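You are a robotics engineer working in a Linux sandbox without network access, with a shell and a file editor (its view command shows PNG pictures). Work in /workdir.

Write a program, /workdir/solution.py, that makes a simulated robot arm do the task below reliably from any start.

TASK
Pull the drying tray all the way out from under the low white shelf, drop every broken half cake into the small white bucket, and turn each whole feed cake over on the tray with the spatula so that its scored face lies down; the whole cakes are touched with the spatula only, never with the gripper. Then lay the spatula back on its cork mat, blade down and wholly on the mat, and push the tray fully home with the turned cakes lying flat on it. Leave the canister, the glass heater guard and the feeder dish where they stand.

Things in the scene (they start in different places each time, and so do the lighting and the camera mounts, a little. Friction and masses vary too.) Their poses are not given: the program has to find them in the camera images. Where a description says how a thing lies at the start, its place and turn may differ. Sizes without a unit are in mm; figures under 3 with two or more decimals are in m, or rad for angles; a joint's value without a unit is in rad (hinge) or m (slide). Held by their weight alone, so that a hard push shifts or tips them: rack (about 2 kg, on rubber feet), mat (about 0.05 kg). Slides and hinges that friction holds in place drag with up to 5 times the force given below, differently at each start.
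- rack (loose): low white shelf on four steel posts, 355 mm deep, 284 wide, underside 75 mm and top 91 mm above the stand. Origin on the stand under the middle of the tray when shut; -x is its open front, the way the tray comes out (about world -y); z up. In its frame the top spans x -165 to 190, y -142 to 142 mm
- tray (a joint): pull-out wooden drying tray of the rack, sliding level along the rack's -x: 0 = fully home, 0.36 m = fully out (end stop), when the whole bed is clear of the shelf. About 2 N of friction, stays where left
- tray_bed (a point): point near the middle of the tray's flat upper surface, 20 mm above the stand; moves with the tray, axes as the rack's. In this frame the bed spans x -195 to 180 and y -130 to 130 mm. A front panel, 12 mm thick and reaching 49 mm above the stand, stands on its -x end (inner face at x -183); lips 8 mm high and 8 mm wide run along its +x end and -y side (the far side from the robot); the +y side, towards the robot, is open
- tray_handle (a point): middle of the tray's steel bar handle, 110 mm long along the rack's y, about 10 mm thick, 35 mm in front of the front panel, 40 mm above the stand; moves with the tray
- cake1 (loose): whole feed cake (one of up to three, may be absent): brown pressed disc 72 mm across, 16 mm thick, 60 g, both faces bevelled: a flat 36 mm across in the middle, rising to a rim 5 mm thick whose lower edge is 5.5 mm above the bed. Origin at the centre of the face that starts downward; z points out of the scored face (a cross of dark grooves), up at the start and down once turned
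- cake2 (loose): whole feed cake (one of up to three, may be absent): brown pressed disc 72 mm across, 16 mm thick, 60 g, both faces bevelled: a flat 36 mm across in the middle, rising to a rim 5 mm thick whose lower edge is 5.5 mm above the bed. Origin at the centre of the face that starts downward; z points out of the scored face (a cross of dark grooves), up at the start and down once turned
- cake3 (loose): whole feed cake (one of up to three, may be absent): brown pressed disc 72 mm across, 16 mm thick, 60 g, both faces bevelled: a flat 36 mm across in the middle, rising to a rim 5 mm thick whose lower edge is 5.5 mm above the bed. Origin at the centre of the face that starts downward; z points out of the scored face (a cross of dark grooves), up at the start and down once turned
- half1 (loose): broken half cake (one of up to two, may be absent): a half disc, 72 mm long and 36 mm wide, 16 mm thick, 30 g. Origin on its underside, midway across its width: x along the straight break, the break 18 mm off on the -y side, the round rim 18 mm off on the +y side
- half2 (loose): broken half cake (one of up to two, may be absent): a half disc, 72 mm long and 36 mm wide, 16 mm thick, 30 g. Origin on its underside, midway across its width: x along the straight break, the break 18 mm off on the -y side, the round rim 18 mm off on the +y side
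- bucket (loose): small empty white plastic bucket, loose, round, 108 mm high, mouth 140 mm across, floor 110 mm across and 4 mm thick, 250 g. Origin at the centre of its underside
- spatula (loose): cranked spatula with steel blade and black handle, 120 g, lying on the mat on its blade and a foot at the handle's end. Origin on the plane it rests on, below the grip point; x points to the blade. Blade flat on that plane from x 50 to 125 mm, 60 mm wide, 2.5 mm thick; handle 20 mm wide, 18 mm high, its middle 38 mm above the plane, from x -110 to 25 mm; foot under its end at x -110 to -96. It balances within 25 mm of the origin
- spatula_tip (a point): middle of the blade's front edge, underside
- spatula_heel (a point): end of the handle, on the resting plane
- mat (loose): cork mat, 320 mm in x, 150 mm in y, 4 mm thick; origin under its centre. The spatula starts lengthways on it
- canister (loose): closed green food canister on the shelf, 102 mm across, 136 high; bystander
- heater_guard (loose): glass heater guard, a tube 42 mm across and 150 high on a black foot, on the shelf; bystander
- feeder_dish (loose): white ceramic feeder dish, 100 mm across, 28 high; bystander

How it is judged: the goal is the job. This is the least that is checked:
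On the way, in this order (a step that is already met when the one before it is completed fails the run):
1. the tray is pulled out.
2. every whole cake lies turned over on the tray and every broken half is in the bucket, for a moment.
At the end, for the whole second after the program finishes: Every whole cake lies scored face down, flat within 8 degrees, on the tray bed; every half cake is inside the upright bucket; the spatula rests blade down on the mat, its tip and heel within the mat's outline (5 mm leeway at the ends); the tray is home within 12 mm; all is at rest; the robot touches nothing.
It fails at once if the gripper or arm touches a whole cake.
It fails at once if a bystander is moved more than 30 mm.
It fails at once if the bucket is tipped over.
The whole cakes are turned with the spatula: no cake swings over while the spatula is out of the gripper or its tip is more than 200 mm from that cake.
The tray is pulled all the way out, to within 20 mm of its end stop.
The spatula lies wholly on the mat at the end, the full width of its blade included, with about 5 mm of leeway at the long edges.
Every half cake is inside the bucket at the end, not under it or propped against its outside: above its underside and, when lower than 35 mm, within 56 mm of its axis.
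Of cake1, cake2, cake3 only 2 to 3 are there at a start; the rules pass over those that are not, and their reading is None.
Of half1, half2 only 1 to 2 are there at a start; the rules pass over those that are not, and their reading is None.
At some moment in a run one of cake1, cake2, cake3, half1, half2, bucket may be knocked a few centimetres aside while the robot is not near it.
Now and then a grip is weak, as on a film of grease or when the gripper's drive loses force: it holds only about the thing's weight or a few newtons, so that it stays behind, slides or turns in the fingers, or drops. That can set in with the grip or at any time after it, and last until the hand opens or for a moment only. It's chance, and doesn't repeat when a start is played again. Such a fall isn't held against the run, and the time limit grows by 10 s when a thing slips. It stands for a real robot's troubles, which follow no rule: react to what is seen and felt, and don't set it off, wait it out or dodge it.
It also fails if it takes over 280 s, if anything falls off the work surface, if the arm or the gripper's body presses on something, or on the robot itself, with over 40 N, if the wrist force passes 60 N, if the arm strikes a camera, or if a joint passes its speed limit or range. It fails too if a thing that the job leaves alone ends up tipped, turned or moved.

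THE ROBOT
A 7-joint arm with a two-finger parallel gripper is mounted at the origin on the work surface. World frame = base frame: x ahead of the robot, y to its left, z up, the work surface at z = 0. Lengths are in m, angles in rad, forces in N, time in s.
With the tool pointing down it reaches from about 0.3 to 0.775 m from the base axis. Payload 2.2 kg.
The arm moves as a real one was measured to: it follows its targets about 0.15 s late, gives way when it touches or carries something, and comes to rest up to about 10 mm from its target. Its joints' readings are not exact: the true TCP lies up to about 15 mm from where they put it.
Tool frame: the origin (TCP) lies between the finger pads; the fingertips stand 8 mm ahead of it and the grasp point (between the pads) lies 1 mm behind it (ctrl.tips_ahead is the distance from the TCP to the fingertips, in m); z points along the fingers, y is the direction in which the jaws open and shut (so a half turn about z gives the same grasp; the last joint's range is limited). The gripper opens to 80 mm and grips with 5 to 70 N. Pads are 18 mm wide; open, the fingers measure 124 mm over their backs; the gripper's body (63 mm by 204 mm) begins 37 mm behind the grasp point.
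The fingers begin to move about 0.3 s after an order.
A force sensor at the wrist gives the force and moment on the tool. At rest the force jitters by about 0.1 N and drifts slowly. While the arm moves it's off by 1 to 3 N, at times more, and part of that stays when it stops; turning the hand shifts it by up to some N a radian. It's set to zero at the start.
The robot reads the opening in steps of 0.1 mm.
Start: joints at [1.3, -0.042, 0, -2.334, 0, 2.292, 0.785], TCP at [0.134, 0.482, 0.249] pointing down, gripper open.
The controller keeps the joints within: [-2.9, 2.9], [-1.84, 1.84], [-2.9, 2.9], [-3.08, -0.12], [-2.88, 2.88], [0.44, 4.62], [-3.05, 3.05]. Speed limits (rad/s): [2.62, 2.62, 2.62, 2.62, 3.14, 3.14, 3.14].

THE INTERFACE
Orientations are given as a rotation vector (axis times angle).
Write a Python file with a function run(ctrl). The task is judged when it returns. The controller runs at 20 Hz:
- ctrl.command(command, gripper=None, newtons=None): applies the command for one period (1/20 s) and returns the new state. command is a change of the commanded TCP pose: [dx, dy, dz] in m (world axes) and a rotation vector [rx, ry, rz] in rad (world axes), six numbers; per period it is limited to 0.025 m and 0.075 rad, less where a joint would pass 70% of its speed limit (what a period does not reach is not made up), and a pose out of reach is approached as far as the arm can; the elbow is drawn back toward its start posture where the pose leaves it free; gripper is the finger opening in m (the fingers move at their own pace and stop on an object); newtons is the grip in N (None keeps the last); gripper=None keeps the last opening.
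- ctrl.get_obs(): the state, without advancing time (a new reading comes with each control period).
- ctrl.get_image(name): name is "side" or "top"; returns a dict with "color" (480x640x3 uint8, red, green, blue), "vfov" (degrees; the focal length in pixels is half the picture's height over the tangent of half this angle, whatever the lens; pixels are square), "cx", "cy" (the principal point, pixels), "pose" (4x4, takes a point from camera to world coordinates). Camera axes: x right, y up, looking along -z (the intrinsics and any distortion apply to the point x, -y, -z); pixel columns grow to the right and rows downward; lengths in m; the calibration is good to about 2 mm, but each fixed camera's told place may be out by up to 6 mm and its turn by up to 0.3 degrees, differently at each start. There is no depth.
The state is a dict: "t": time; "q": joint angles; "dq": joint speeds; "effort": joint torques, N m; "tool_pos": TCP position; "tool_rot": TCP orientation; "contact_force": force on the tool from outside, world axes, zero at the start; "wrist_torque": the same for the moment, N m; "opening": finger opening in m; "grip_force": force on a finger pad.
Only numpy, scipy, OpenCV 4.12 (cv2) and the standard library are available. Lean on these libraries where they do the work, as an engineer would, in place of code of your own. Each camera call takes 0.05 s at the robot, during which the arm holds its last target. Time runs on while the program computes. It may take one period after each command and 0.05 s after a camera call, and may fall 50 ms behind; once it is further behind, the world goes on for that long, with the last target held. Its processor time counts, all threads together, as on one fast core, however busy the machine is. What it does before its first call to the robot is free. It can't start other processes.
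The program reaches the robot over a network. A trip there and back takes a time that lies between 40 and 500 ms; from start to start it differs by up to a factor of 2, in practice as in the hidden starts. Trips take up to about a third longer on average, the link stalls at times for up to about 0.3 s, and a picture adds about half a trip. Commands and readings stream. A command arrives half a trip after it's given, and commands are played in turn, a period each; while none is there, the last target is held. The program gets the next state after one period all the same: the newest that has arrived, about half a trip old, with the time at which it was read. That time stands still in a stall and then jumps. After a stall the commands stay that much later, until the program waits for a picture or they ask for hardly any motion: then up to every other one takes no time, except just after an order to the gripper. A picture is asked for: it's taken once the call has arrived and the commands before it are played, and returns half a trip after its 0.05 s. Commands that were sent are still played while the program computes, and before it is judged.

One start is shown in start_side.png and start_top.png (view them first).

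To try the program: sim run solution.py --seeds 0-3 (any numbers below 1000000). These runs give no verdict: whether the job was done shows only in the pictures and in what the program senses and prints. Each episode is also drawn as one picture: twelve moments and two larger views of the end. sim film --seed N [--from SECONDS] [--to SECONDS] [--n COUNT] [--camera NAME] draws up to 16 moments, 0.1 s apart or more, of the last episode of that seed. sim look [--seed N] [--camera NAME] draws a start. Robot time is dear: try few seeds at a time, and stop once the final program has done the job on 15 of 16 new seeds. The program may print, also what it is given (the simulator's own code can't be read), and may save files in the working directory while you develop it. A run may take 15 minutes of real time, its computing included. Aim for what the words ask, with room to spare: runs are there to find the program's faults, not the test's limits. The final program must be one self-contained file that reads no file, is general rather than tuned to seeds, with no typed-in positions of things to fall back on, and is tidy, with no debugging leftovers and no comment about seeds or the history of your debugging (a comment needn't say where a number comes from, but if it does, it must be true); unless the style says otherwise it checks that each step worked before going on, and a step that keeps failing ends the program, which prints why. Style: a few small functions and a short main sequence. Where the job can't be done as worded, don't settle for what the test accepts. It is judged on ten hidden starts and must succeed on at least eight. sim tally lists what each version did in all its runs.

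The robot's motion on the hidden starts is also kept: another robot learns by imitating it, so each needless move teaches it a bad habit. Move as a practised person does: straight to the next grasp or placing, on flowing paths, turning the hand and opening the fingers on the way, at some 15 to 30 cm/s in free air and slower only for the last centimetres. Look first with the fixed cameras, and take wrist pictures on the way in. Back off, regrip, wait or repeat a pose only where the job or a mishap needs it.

View /workdir/start_side.png

View /workdir/start_top.png

```bash
cd /workdir; ls -la; sim --help; sim run --help; sim look --help; sim film --help; nproc; python3 -V
```

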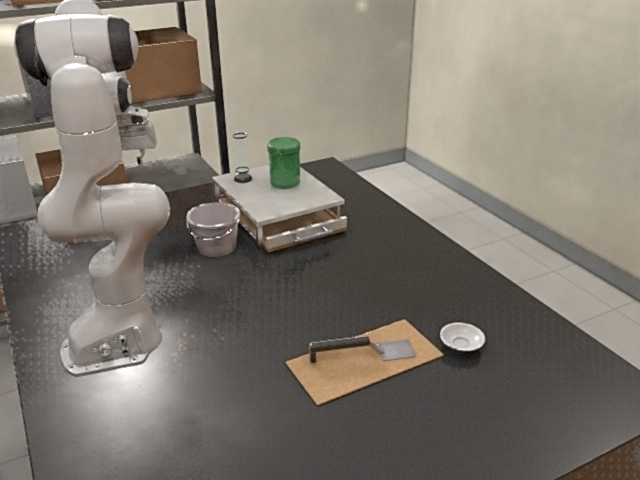

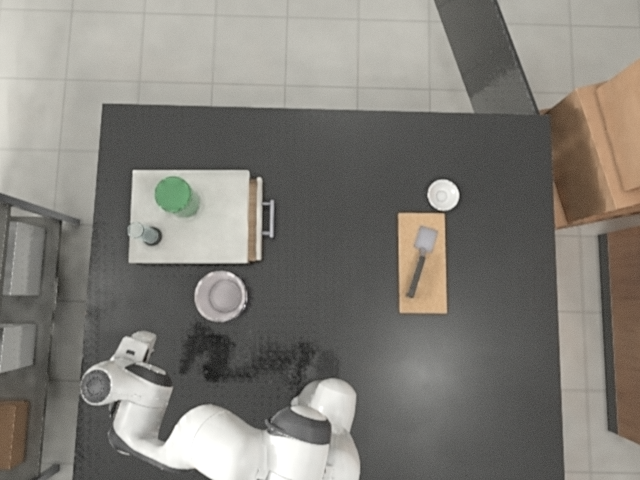

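```text
total 796
drwxr-xr-x  3 agent agent   4096 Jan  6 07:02 .
drwxr-xr-x 23 root  root    4096 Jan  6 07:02 ..
drwxr-xr-x  2 agent agent   4096 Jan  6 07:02 pics
-rw-r--r--  1 agent agent 402033 Jan  1  1970 start_side.png
-rw-r--r--  1 agent agent 395529 Jan  1  1970 start_top.png
usage: sim [-h] {run,look,film,tally} ...

positional arguments:
  {run,look,film,tally}

options:
  -h, --help            show this help message and exit
usage: sim run [-h] [--seeds SEEDS] [--film] program

positional arguments:
  program

options:
  -h, --help     show this help message and exit
  --seeds SEEDS
  --film
usage: sim look [-h] [--seed SEED] [--camera CAMERA]

options:
  -h, --help       show this help message and exit
  --seed SEED
  --camera CAMERA
usage: sim film [-h] [--seed SEED] [--from START] [--to STOP] [--n N]
                [--camera CAMERA]

options:
  -h, --help       show this help message and exit
  --seed SEED
  --from START
  --to STOP
  --n N
  --camera CAMERA
4
Python 3.13.15
```

```bash
cd /workdir; for s in 0 1 2 3 4 5; do sim look --seed $s --camera top; done; sim look --seed 0; ls -la pics; python3 -c "import cv2,scipy,numpy;print(cv2.__version__,scipy.__version__,numpy.__version__)"; pip list 2>/dev/null
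```

```text
picture: /workdir/pics/look_1.png
picture: /workdir/pics/look_2.png
picture: /workdir/pics/look_3.png
picture: /workdir/pics/look_4.png
picture: /workdir/pics/look_5.png
picture: /workdir/pics/look_6.png
picture: /workdir/pics/look_7.png
total 2804
drwxr-xr-x 2 agent agent   4096 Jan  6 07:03 .
drwxr-xr-x 3 agent agent   4096 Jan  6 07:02 ..
-rw-r--r-- 1 agent agent 397004 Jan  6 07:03 look_1.png
-rw-r--r-- 1 agent agent 414346 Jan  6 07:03 look_2.png
-rw-r--r-- 1 agent agent 404649 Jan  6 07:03 look_3.png
-rw-r--r-- 1 agent agent 407071 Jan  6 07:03 look_4.png
-rw-r--r-- 1 agent agent 406951 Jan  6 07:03 look_5.png
-rw-r--r-- 1 agent agent 412353 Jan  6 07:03 look_6.png
-rw-r--r-- 1 agent agent 407141 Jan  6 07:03 look_7.png
4.12.0 1.16.1 2.3.5
```

```bash
cd /workdir; python3 -c "
import cv2,numpy as np
im=[cv2.imread(f'pics/look_{i}.png') for i in range(1,8)]
print([i.shape for i in im])
cv2.imwrite('m.png',np.vstack([np.hstack(im[0:3]),np.hstack(im[3:6])]))"
```

View /workdir/m.png

```text
[(480, 640, 3), (480, 640, 3), (480, 640, 3), (480, 640, 3), (480, 640, 3), (480, 640, 3), (480, 640, 3)]
```

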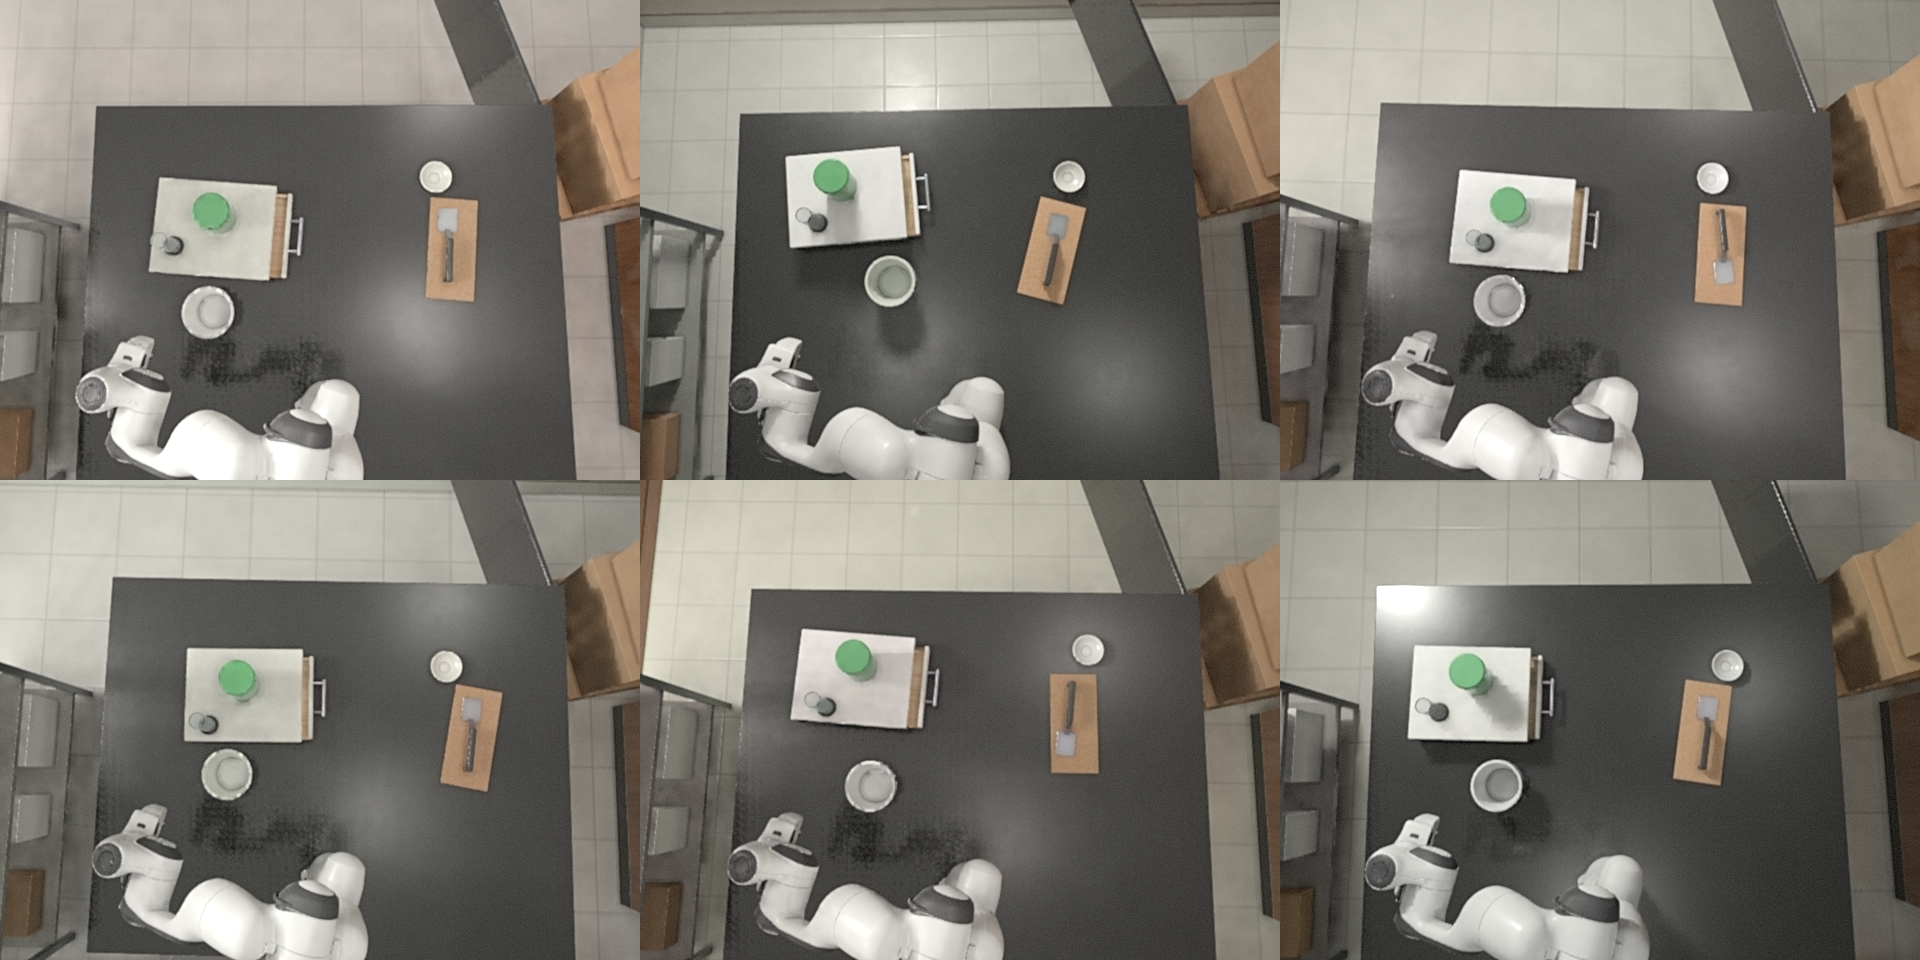

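```bash
cd /workdir; mkdir -p data; cat > grab.py <<'E'
import pickle, os, time, numpy as np
def run(ctrl):
    o=ctrl.get_obs()
    d={n:ctrl.get_image(n) for n in('top','side')}
    d['obs']=o
    print(ctrl.tips_ahead,[a for a in dir(ctrl) if not a.startswith('_')], os.getcwd(), ctrl.get_obs()['t'])
    for n in('top','side'): print(n,{k:np.round(v,3).tolist() for k,v in d[n].items() if k!='color'})
    print(o)
    pickle.dump(d,open('data/start_%d.pkl'%time.time_ns(),'wb'))
E
time sim run grab.py --seeds 0-7 | cut -c1-400; ls data; sim tally
```

```text
seed 0: ran (1.62 s)
  peaks (forces smoothed over 0.04 s; joint_speed as a share of its limit): {'wrist_N': 0.03, 'joint_speed': 0.0}
  printed:
    0.008 ['MotionError', 'command', 'get_image', 'get_obs', 'tips_ahead'] /workdir 0.2667
    top {'vfov': 51.403, 'cx': 317.385, 'cy': 231.937, 'pose': [[-0.007, 0.992, -0.125, 0.334], [-1.0, -0.007, 0.002, 0.028], [0.001, 0.125, 0.992, 1.57], [0.0, 0.0, 0.0, 1.0]]}
    side {'vfov': 41.546, 'cx': 315.825, 'cy': 247.302, 'pose': [[0.889, 0.226, -0.398, -0.128], [-0.458, 0.453, -0.765, -1.224], [0.008, 0.862, 0.506, 0.907], [0.0, 0.0, 0.0, 1.0]]}
    {'t': 0.0, 'q': array([ 1.29989059e+00, -4.24211254e-02,  1.17709056e-04, -2.33643276e+00,
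           -1.89707107e-07,  2.29235332e+00,  7.85417524e-01]), 'dq': array([-0.00135749, -0.00046684, -0.00114445, -0.00010304,  0.00036536,
            0.00210106,  0.00030024]), 'effort': array([-9.76807848e-03, -2.70354034e+01, -3.22331481e-02,  2.10868378e+01,
            4.64665593e-01,  2.38233006e+00,  4.87974967e-02]), 'tool_pos': array([0.13351867, 0.48096155, 0.24858687]), 'tool_rot': array([ 2.50017986e+00,  1.90062365e+00, -2.06813264e-03]), 'contact_force': array([0., 0., 0.]), 'wrist_torque': array([-0.00266473, -0.00172365, -0.00400818]), 'grip_force': 0.0, 'opening': 0.08054599999999999}
seed 1: ran (1.66 s)
  peaks (forces smoothed over 0.04 s; joint_speed as a share of its limit): {'wrist_N': 0.03, 'joint_speed': 0.0}
  printed:
    0.008 ['MotionError', 'command', 'get_image', 'get_obs', 'tips_ahead'] /workdir 0.3083
    top {'vfov': 51.403, 'cx': 317.385, 'cy': 231.937, 'pose': [[-0.02, 0.991, -0.132, 0.317], [-1.0, -0.02, -0.002, 0.038], [-0.004, 0.132, 0.991, 1.591], [0.0, 0.0, 0.0, 1.0]]}
    side {'vfov': 41.546, 'cx': 315.825, 'cy': 247.302, 'pose': [[0.88, 0.262, -0.396, -0.128], [-0.475, 0.444, -0.76, -1.21], [-0.023, 0.857, 0.515, 0.922], [0.0, 0.0, 0.0, 1.0]]}
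    {'t': 0.0, 'q': array([ 1.29990179e+00, -4.24108553e-02,  1.02080790e-04, -2.33644391e+00,
            2.97595201e-06,  2.29238296e+00,  7.85395374e-01]), 'dq': array([-1.16100021e-03,  3.21620926e-05,  1.41908832e-03,  1.05936241e-03,
            5.34025296e-04,  1.08114667e-03,  6.85192648e-04]), 'effort': array([-8.42332734e-03, -2.70253972e+01, -2.74227906e-02,  2.10987491e+01,
            4.73579012e-01,  2.38617315e+00,  4.86408261e-02]), 'tool_pos': array([0.13352067, 0.48096193, 0.24857954]), 'tool_rot': array([ 2.50017089e+00,  1.90064770e+00, -2.06077471e-03]), 'contact_force': array([0., 0., 0.]), 'wrist_torque': array([ 0.00395531, -0.00904958,  0.00267741]), 'grip_force': 0.0, 'opening': 0.08054599999999999}
seed 2: ran (1.71 s)
  peaks (forces smoothed over 0.04 s; joint_speed as a share of its limit): {'wrist_N': 0.03, 'joint_speed': 0.0}
  printed:
    0.008 ['MotionError', 'command', 'get_image', 'get_obs', 'tips_ahead'] /workdir 0.375
    top {'vfov': 51.403, 'cx': 317.385, 'cy': 231.937, 'pose': [[0.015, 0.991, -0.13, 0.328], [-1.0, 0.017, 0.019, 0.055], [0.021, 0.129, 0.991, 1.597], [0.0, 0.0, 0.0, 1.0]]}
    side {'vfov': 41.546, 'cx': 315.825, 'cy': 247.302, 'pose': [[0.882, 0.238, -0.406, -0.132], [-0.471, 0.467, -0.749, -1.206], [0.011, 0.852, 0.524, 0.943], [0.0, 0.0, 0.0, 1.0]]}
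    {'t': 0.0, 'q': array([ 1.29991688e+00, -4.24104717e-02,  1.09288268e-04, -2.33643380e+00,
           -9.21629931e-06,  2.29239195e+00,  7.85402843e-01]), 'dq': array([ 0.00082377,  0.00056827,  0.00077358, -0.00108261,  0.00036815,
            0.00039555,  0.00026985]), 'effort': array([-9.94859462e-03, -2.70345818e+01, -4.23778860e-02,  2.10867286e+01,
            4.67406905e-01,  2.38300917e+00,  3.79741817e-02]), 'tool_pos': array([0.13351274, 0.4809703 , 0.24858448]), 'tool_rot': array([ 2.50015218e+00,  1.90067860e+00, -2.02837377e-03]), 'contact_force': array([0., 0., 0.]), 'wrist_torque': array([ 0.00099613,  0.00519689, -0.00283042]), 'grip_force': 0.0, 'opening': 0.08054599999999999}
seed 3: ran (1.64 s)
  peaks (forces smoothed over 0.04 s; joint_speed as a share of its limit): {'wrist_N': 0.03, 'joint_speed': 0.0}
  printed:
    0.008 ['MotionError', 'command', 'get_image', 'get_obs', 'tips_ahead'] /workdir 0.3
    top {'vfov': 51.403, 'cx': 317.385, 'cy': 231.937, 'pose': [[0.023, 0.994, -0.106, 0.341], [-1.0, 0.023, -0.007, 0.038], [-0.005, 0.106, 0.994, 1.597], [0.0, 0.0, 0.0, 1.0]]}
    side {'vfov': 41.546, 'cx': 315.825, 'cy': 247.302, 'pose': [[0.883, 0.23, -0.41, -0.148], [-0.47, 0.454, -0.757, -1.2], [0.011, 0.861, 0.508, 0.908], [0.0, 0.0, 0.0, 1.0]]}
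    {'t': 0.0, 'q': array([ 1.29990601e+00, -4.24124881e-02,  9.80954218e-05, -2.33643508e+00,
            1.80585242e-05,  2.29237706e+00,  7.85406376e-01]), 'dq': array([ 1.22400650e-04,  8.33452881e-04, -2.96814085e-04, -7.69759685e-04,
           -2.82821315e-04, -7.56321179e-04,  9.46229708e-05]), 'effort': array([ 2.10332529e-04, -2.70303088e+01, -3.71537459e-02,  2.10775904e+01,
            4.67146762e-01,  2.38881703e+00,  5.07291682e-02]), 'tool_pos': array([0.13351974, 0.48096473, 0.24858364]), 'tool_rot': array([ 2.50020007e+00,  1.90062897e+00, -2.06598167e-03]), 'contact_force': array([0., 0., 0.]), 'wrist_torque': array([-0.00263243, -0.00365956, -0.0055961 ]), 'grip_force': 0.0, 'opening': 0.08054599999999999}
seed 4: ran (1.63 s)
  peaks (forces smoothed over 0.04 s; joint_speed as a share of its limit): {'wrist_N': 0.03, 'joint_speed': 0.0}
  printed:
    0.008 ['MotionError', 'command', 'get_image', 'get_obs', 'tips_ahead'] /workdir 0.2833
    top {'vfov': 51.403, 'cx': 317.385, 'cy': 231.937, 'pose': [[0.012, 0.991, -0.134, 0.318], [-1.0, 0.01, -0.012, 0.025], [-0.01, 0.134, 0.991, 1.595], [0.0, 0.0, 0.0, 1.0]]}
    side {'vfov': 41.546, 'cx': 315.825, 'cy': 247.302, 'pose': [[0.901, 0.225, -0.372, -0.113], [-0.435, 0.466, -0.77, -1.237], [0.0, 0.856, 0.518, 0.936], [0.0, 0.0, 0.0, 1.0]]}
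    {'t': 0.0, 'q': array([ 1.29990444e+00, -4.24103835e-02,  1.06123783e-04, -2.33642609e+00,
            5.31359388e-06,  2.29237629e+00,  7.85382058e-01]), 'dq': array([-4.02315908e-04, -5.07042651e-04, -6.48512533e-04,  2.13856415e-04,
            2.32512869e-04, -2.07923856e-04,  9.11391513e-05]), 'effort': array([-6.35768681e-03, -2.70426799e+01, -4.08103454e-02,  2.10885637e+01,
            4.62594806e-01,  2.39618216e+00,  3.55501749e-02]), 'tool_pos': array([0.13351878, 0.48096841, 0.24858639]), 'tool_rot': array([ 2.50015951e+00,  1.90067545e+00, -2.04893609e-03]), 'contact_force': array([0., 0., 0.]), 'wrist_torque': array([ 0.01039429, -0.00746562,  0.01116228]), 'grip_force': 0.0, 'opening': 0.08054599999999999}
seed 5: ran (1.81 s)
  peaks (forces smoothed over 0.04 s; joint_speed as a share of its limit): {'wrist_N': 0.03, 'joint_speed': 0.0}
  printed:
    0.008 ['MotionError', 'command', 'get_image', 'get_obs', 'tips_ahead'] /workdir 0.4667
    top {'vfov': 51.403, 'cx': 317.385, 'cy': 231.937, 'pose': [[-0.016, 0.992, -0.122, 0.326], [-1.0, -0.015, 0.014, 0.05], [0.012, 0.122, 0.992, 1.582], [0.0, 0.0, 0.0, 1.0]]}
    side {'vfov': 41.546, 'cx': 315.825, 'cy': 247.302, 'pose': [[0.878, 0.258, -0.404, -0.145], [-0.479, 0.432, -0.764, -1.213], [-0.023, 0.864, 0.503, 0.927], [0.0, 0.0, 0.0, 1.0]]}
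    {'t': 0.0, 'q': array([ 1.29990685e+00, -4.24222661e-02,  1.03209887e-04, -2.33645217e+00,
            7.44242041e-06,  2.29236221e+00,  7.85378664e-01]), 'dq': array([-0.00067287, -0.00110142,  0.00037694, -0.00012398,  0.00030945,
           -0.00163343, -0.0006879 ]), 'effort': array([-2.18411519e-03, -2.70451102e+01, -3.16394812e-02,  2.10729846e+01,
            4.60789159e-01,  2.38052414e+00,  5.28808861e-02]), 'tool_pos': array([0.13351545, 0.48095637, 0.24857987]), 'tool_rot': array([ 2.50014554e+00,  1.90066778e+00, -2.08590728e-03]), 'contact_force': array([0., 0., 0.]), 'wrist_torque': array([-0.00087844,  0.0023513 ,  0.00376916]), 'grip_force': 0.0, 'opening': 0.08054599999999999}
seed 6: ran (1.61 s)
  peaks (forces smoothed over 0.04 s; joint_speed as a share of its limit): {'wrist_N': 0.03, 'joint_speed': 0.0}
  printed:
    0.008 ['MotionError', 'command', 'get_image', 'get_obs', 'tips_ahead'] /workdir 0.275
    top {'vfov': 51.403, 'cx': 317.385, 'cy': 231.937, 'pose': [[0.013, 0.993, -0.113, 0.354], [-1.0, 0.013, 0.002, 0.024], [0.004, 0.113, 0.994, 1.585], [0.0, 0.0, 0.0, 1.0]]}
    side {'vfov': 41.546, 'cx': 315.825, 'cy': 247.302, 'pose': [[0.897, 0.201, -0.394, -0.128], [-0.442, 0.462, -0.769, -1.223], [0.028, 0.864, 0.503, 0.92], [0.0, 0.0, 0.0, 1.0]]}
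    {'t': 0.0, 'q': array([ 1.29988958e+00, -4.24241067e-02,  1.02805120e-04, -2.33643989e+00,
           -1.29405186e-05,  2.29239002e+00,  7.85398053e-01]), 'dq': array([ 7.47521798e-05, -6.12230022e-04, -4.60429959e-04,  3.13243498e-04,
           -9.34298739e-06, -2.90015511e-04,  2.18385673e-04]), 'effort': array([ 2.12807819e-03, -2.70259157e+01, -3.18061159e-02,  2.10886328e+01,
            4.56367663e-01,  2.38813822e+00,  4.16546746e-02]), 'tool_pos': array([0.13352887, 0.48096405, 0.24858851]), 'tool_rot': array([ 2.50017851e+00,  1.90064631e+00, -2.01898452e-03]), 'contact_force': array([0., 0., 0.]), 'wrist_torque': array([0.00457291, 0.00166413, 0.00212094]), 'grip_force': 0.0, 'opening': 0.08054599999999999}
seed 7: ran (1.62 s)
  peaks (forces smoothed over 0.04 s; joint_speed as a share of its limit): {'wrist_N': 0.03, 'joint_speed': 0.0}
  printed:
    0.008 ['MotionError', 'command', 'get_image', 'get_obs', 'tips_ahead'] /workdir 0.2917
    top {'vfov': 51.403, 'cx': 317.385, 'cy': 231.937, 'pose': [[0.03, 0.99, -0.136, 0.313], [-1.0, 0.028, -0.013, 0.029], [-0.009, 0.136, 0.991, 1.575], [0.0, 0.0, 0.0, 1.0]]}
    side {'vfov': 41.546, 'cx': 315.825, 'cy': 247.302, 'pose': [[0.884, 0.26, -0.388, -0.146], [-0.466, 0.446, -0.764, -1.228], [-0.025, 0.857, 0.515, 0.928], [0.0, 0.0, 0.0, 1.0]]}
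    {'t': 0.0, 'q': array([ 1.29989369e+00, -4.24100013e-02,  1.00417384e-04, -2.33645647e+00,
            5.40393207e-06,  2.29236584e+00,  7.85397464e-01]), 'dq': array([ 4.69979150e-05,  2.07581847e-04,  1.07100438e-03, -8.73096243e-04,
            2.12316948e-04,  5.86900133e-04, -4.12029974e-04]), 'effort': array([ 1.07637037e-02, -2.70415202e+01, -4.84480133e-02,  2.10978925e+01,
            4.61859092e-01,  2.37157235e+00,  4.95329331e-02]), 'tool_pos': array([0.13352278, 0.48095225, 0.24857221]), 'tool_rot': array([ 2.50017016e+00,  1.90062059e+00, -2.10073462e-03]), 'contact_force': array([0., 0., 0.]), 'wrist_torque': array([-0.00558203,  0.0037382 ,  0.01012702]), 'grip_force': 0.0, 'opening': 0.08054599999999999}
8 run
start_1799219078849500259.pkl
start_1799219078961829467.pkl
start_1799219079128049163.pkl
start_1799219079283678890.pkl
start_1799219082048982073.pkl
start_1799219082973241100.pkl
start_1799219083466233902.pkl
start_1799219083695467673.pkl
version 1, grab.py: 8 runs, on seeds 0-7; peak wrist force 0 N, highest fall 0 mm, largest shift of a thing to be left alone 0 mm
The program as it stands hasn't run.

real	0m8.534s
user	0m0.033s
sys	0m0.014s
```

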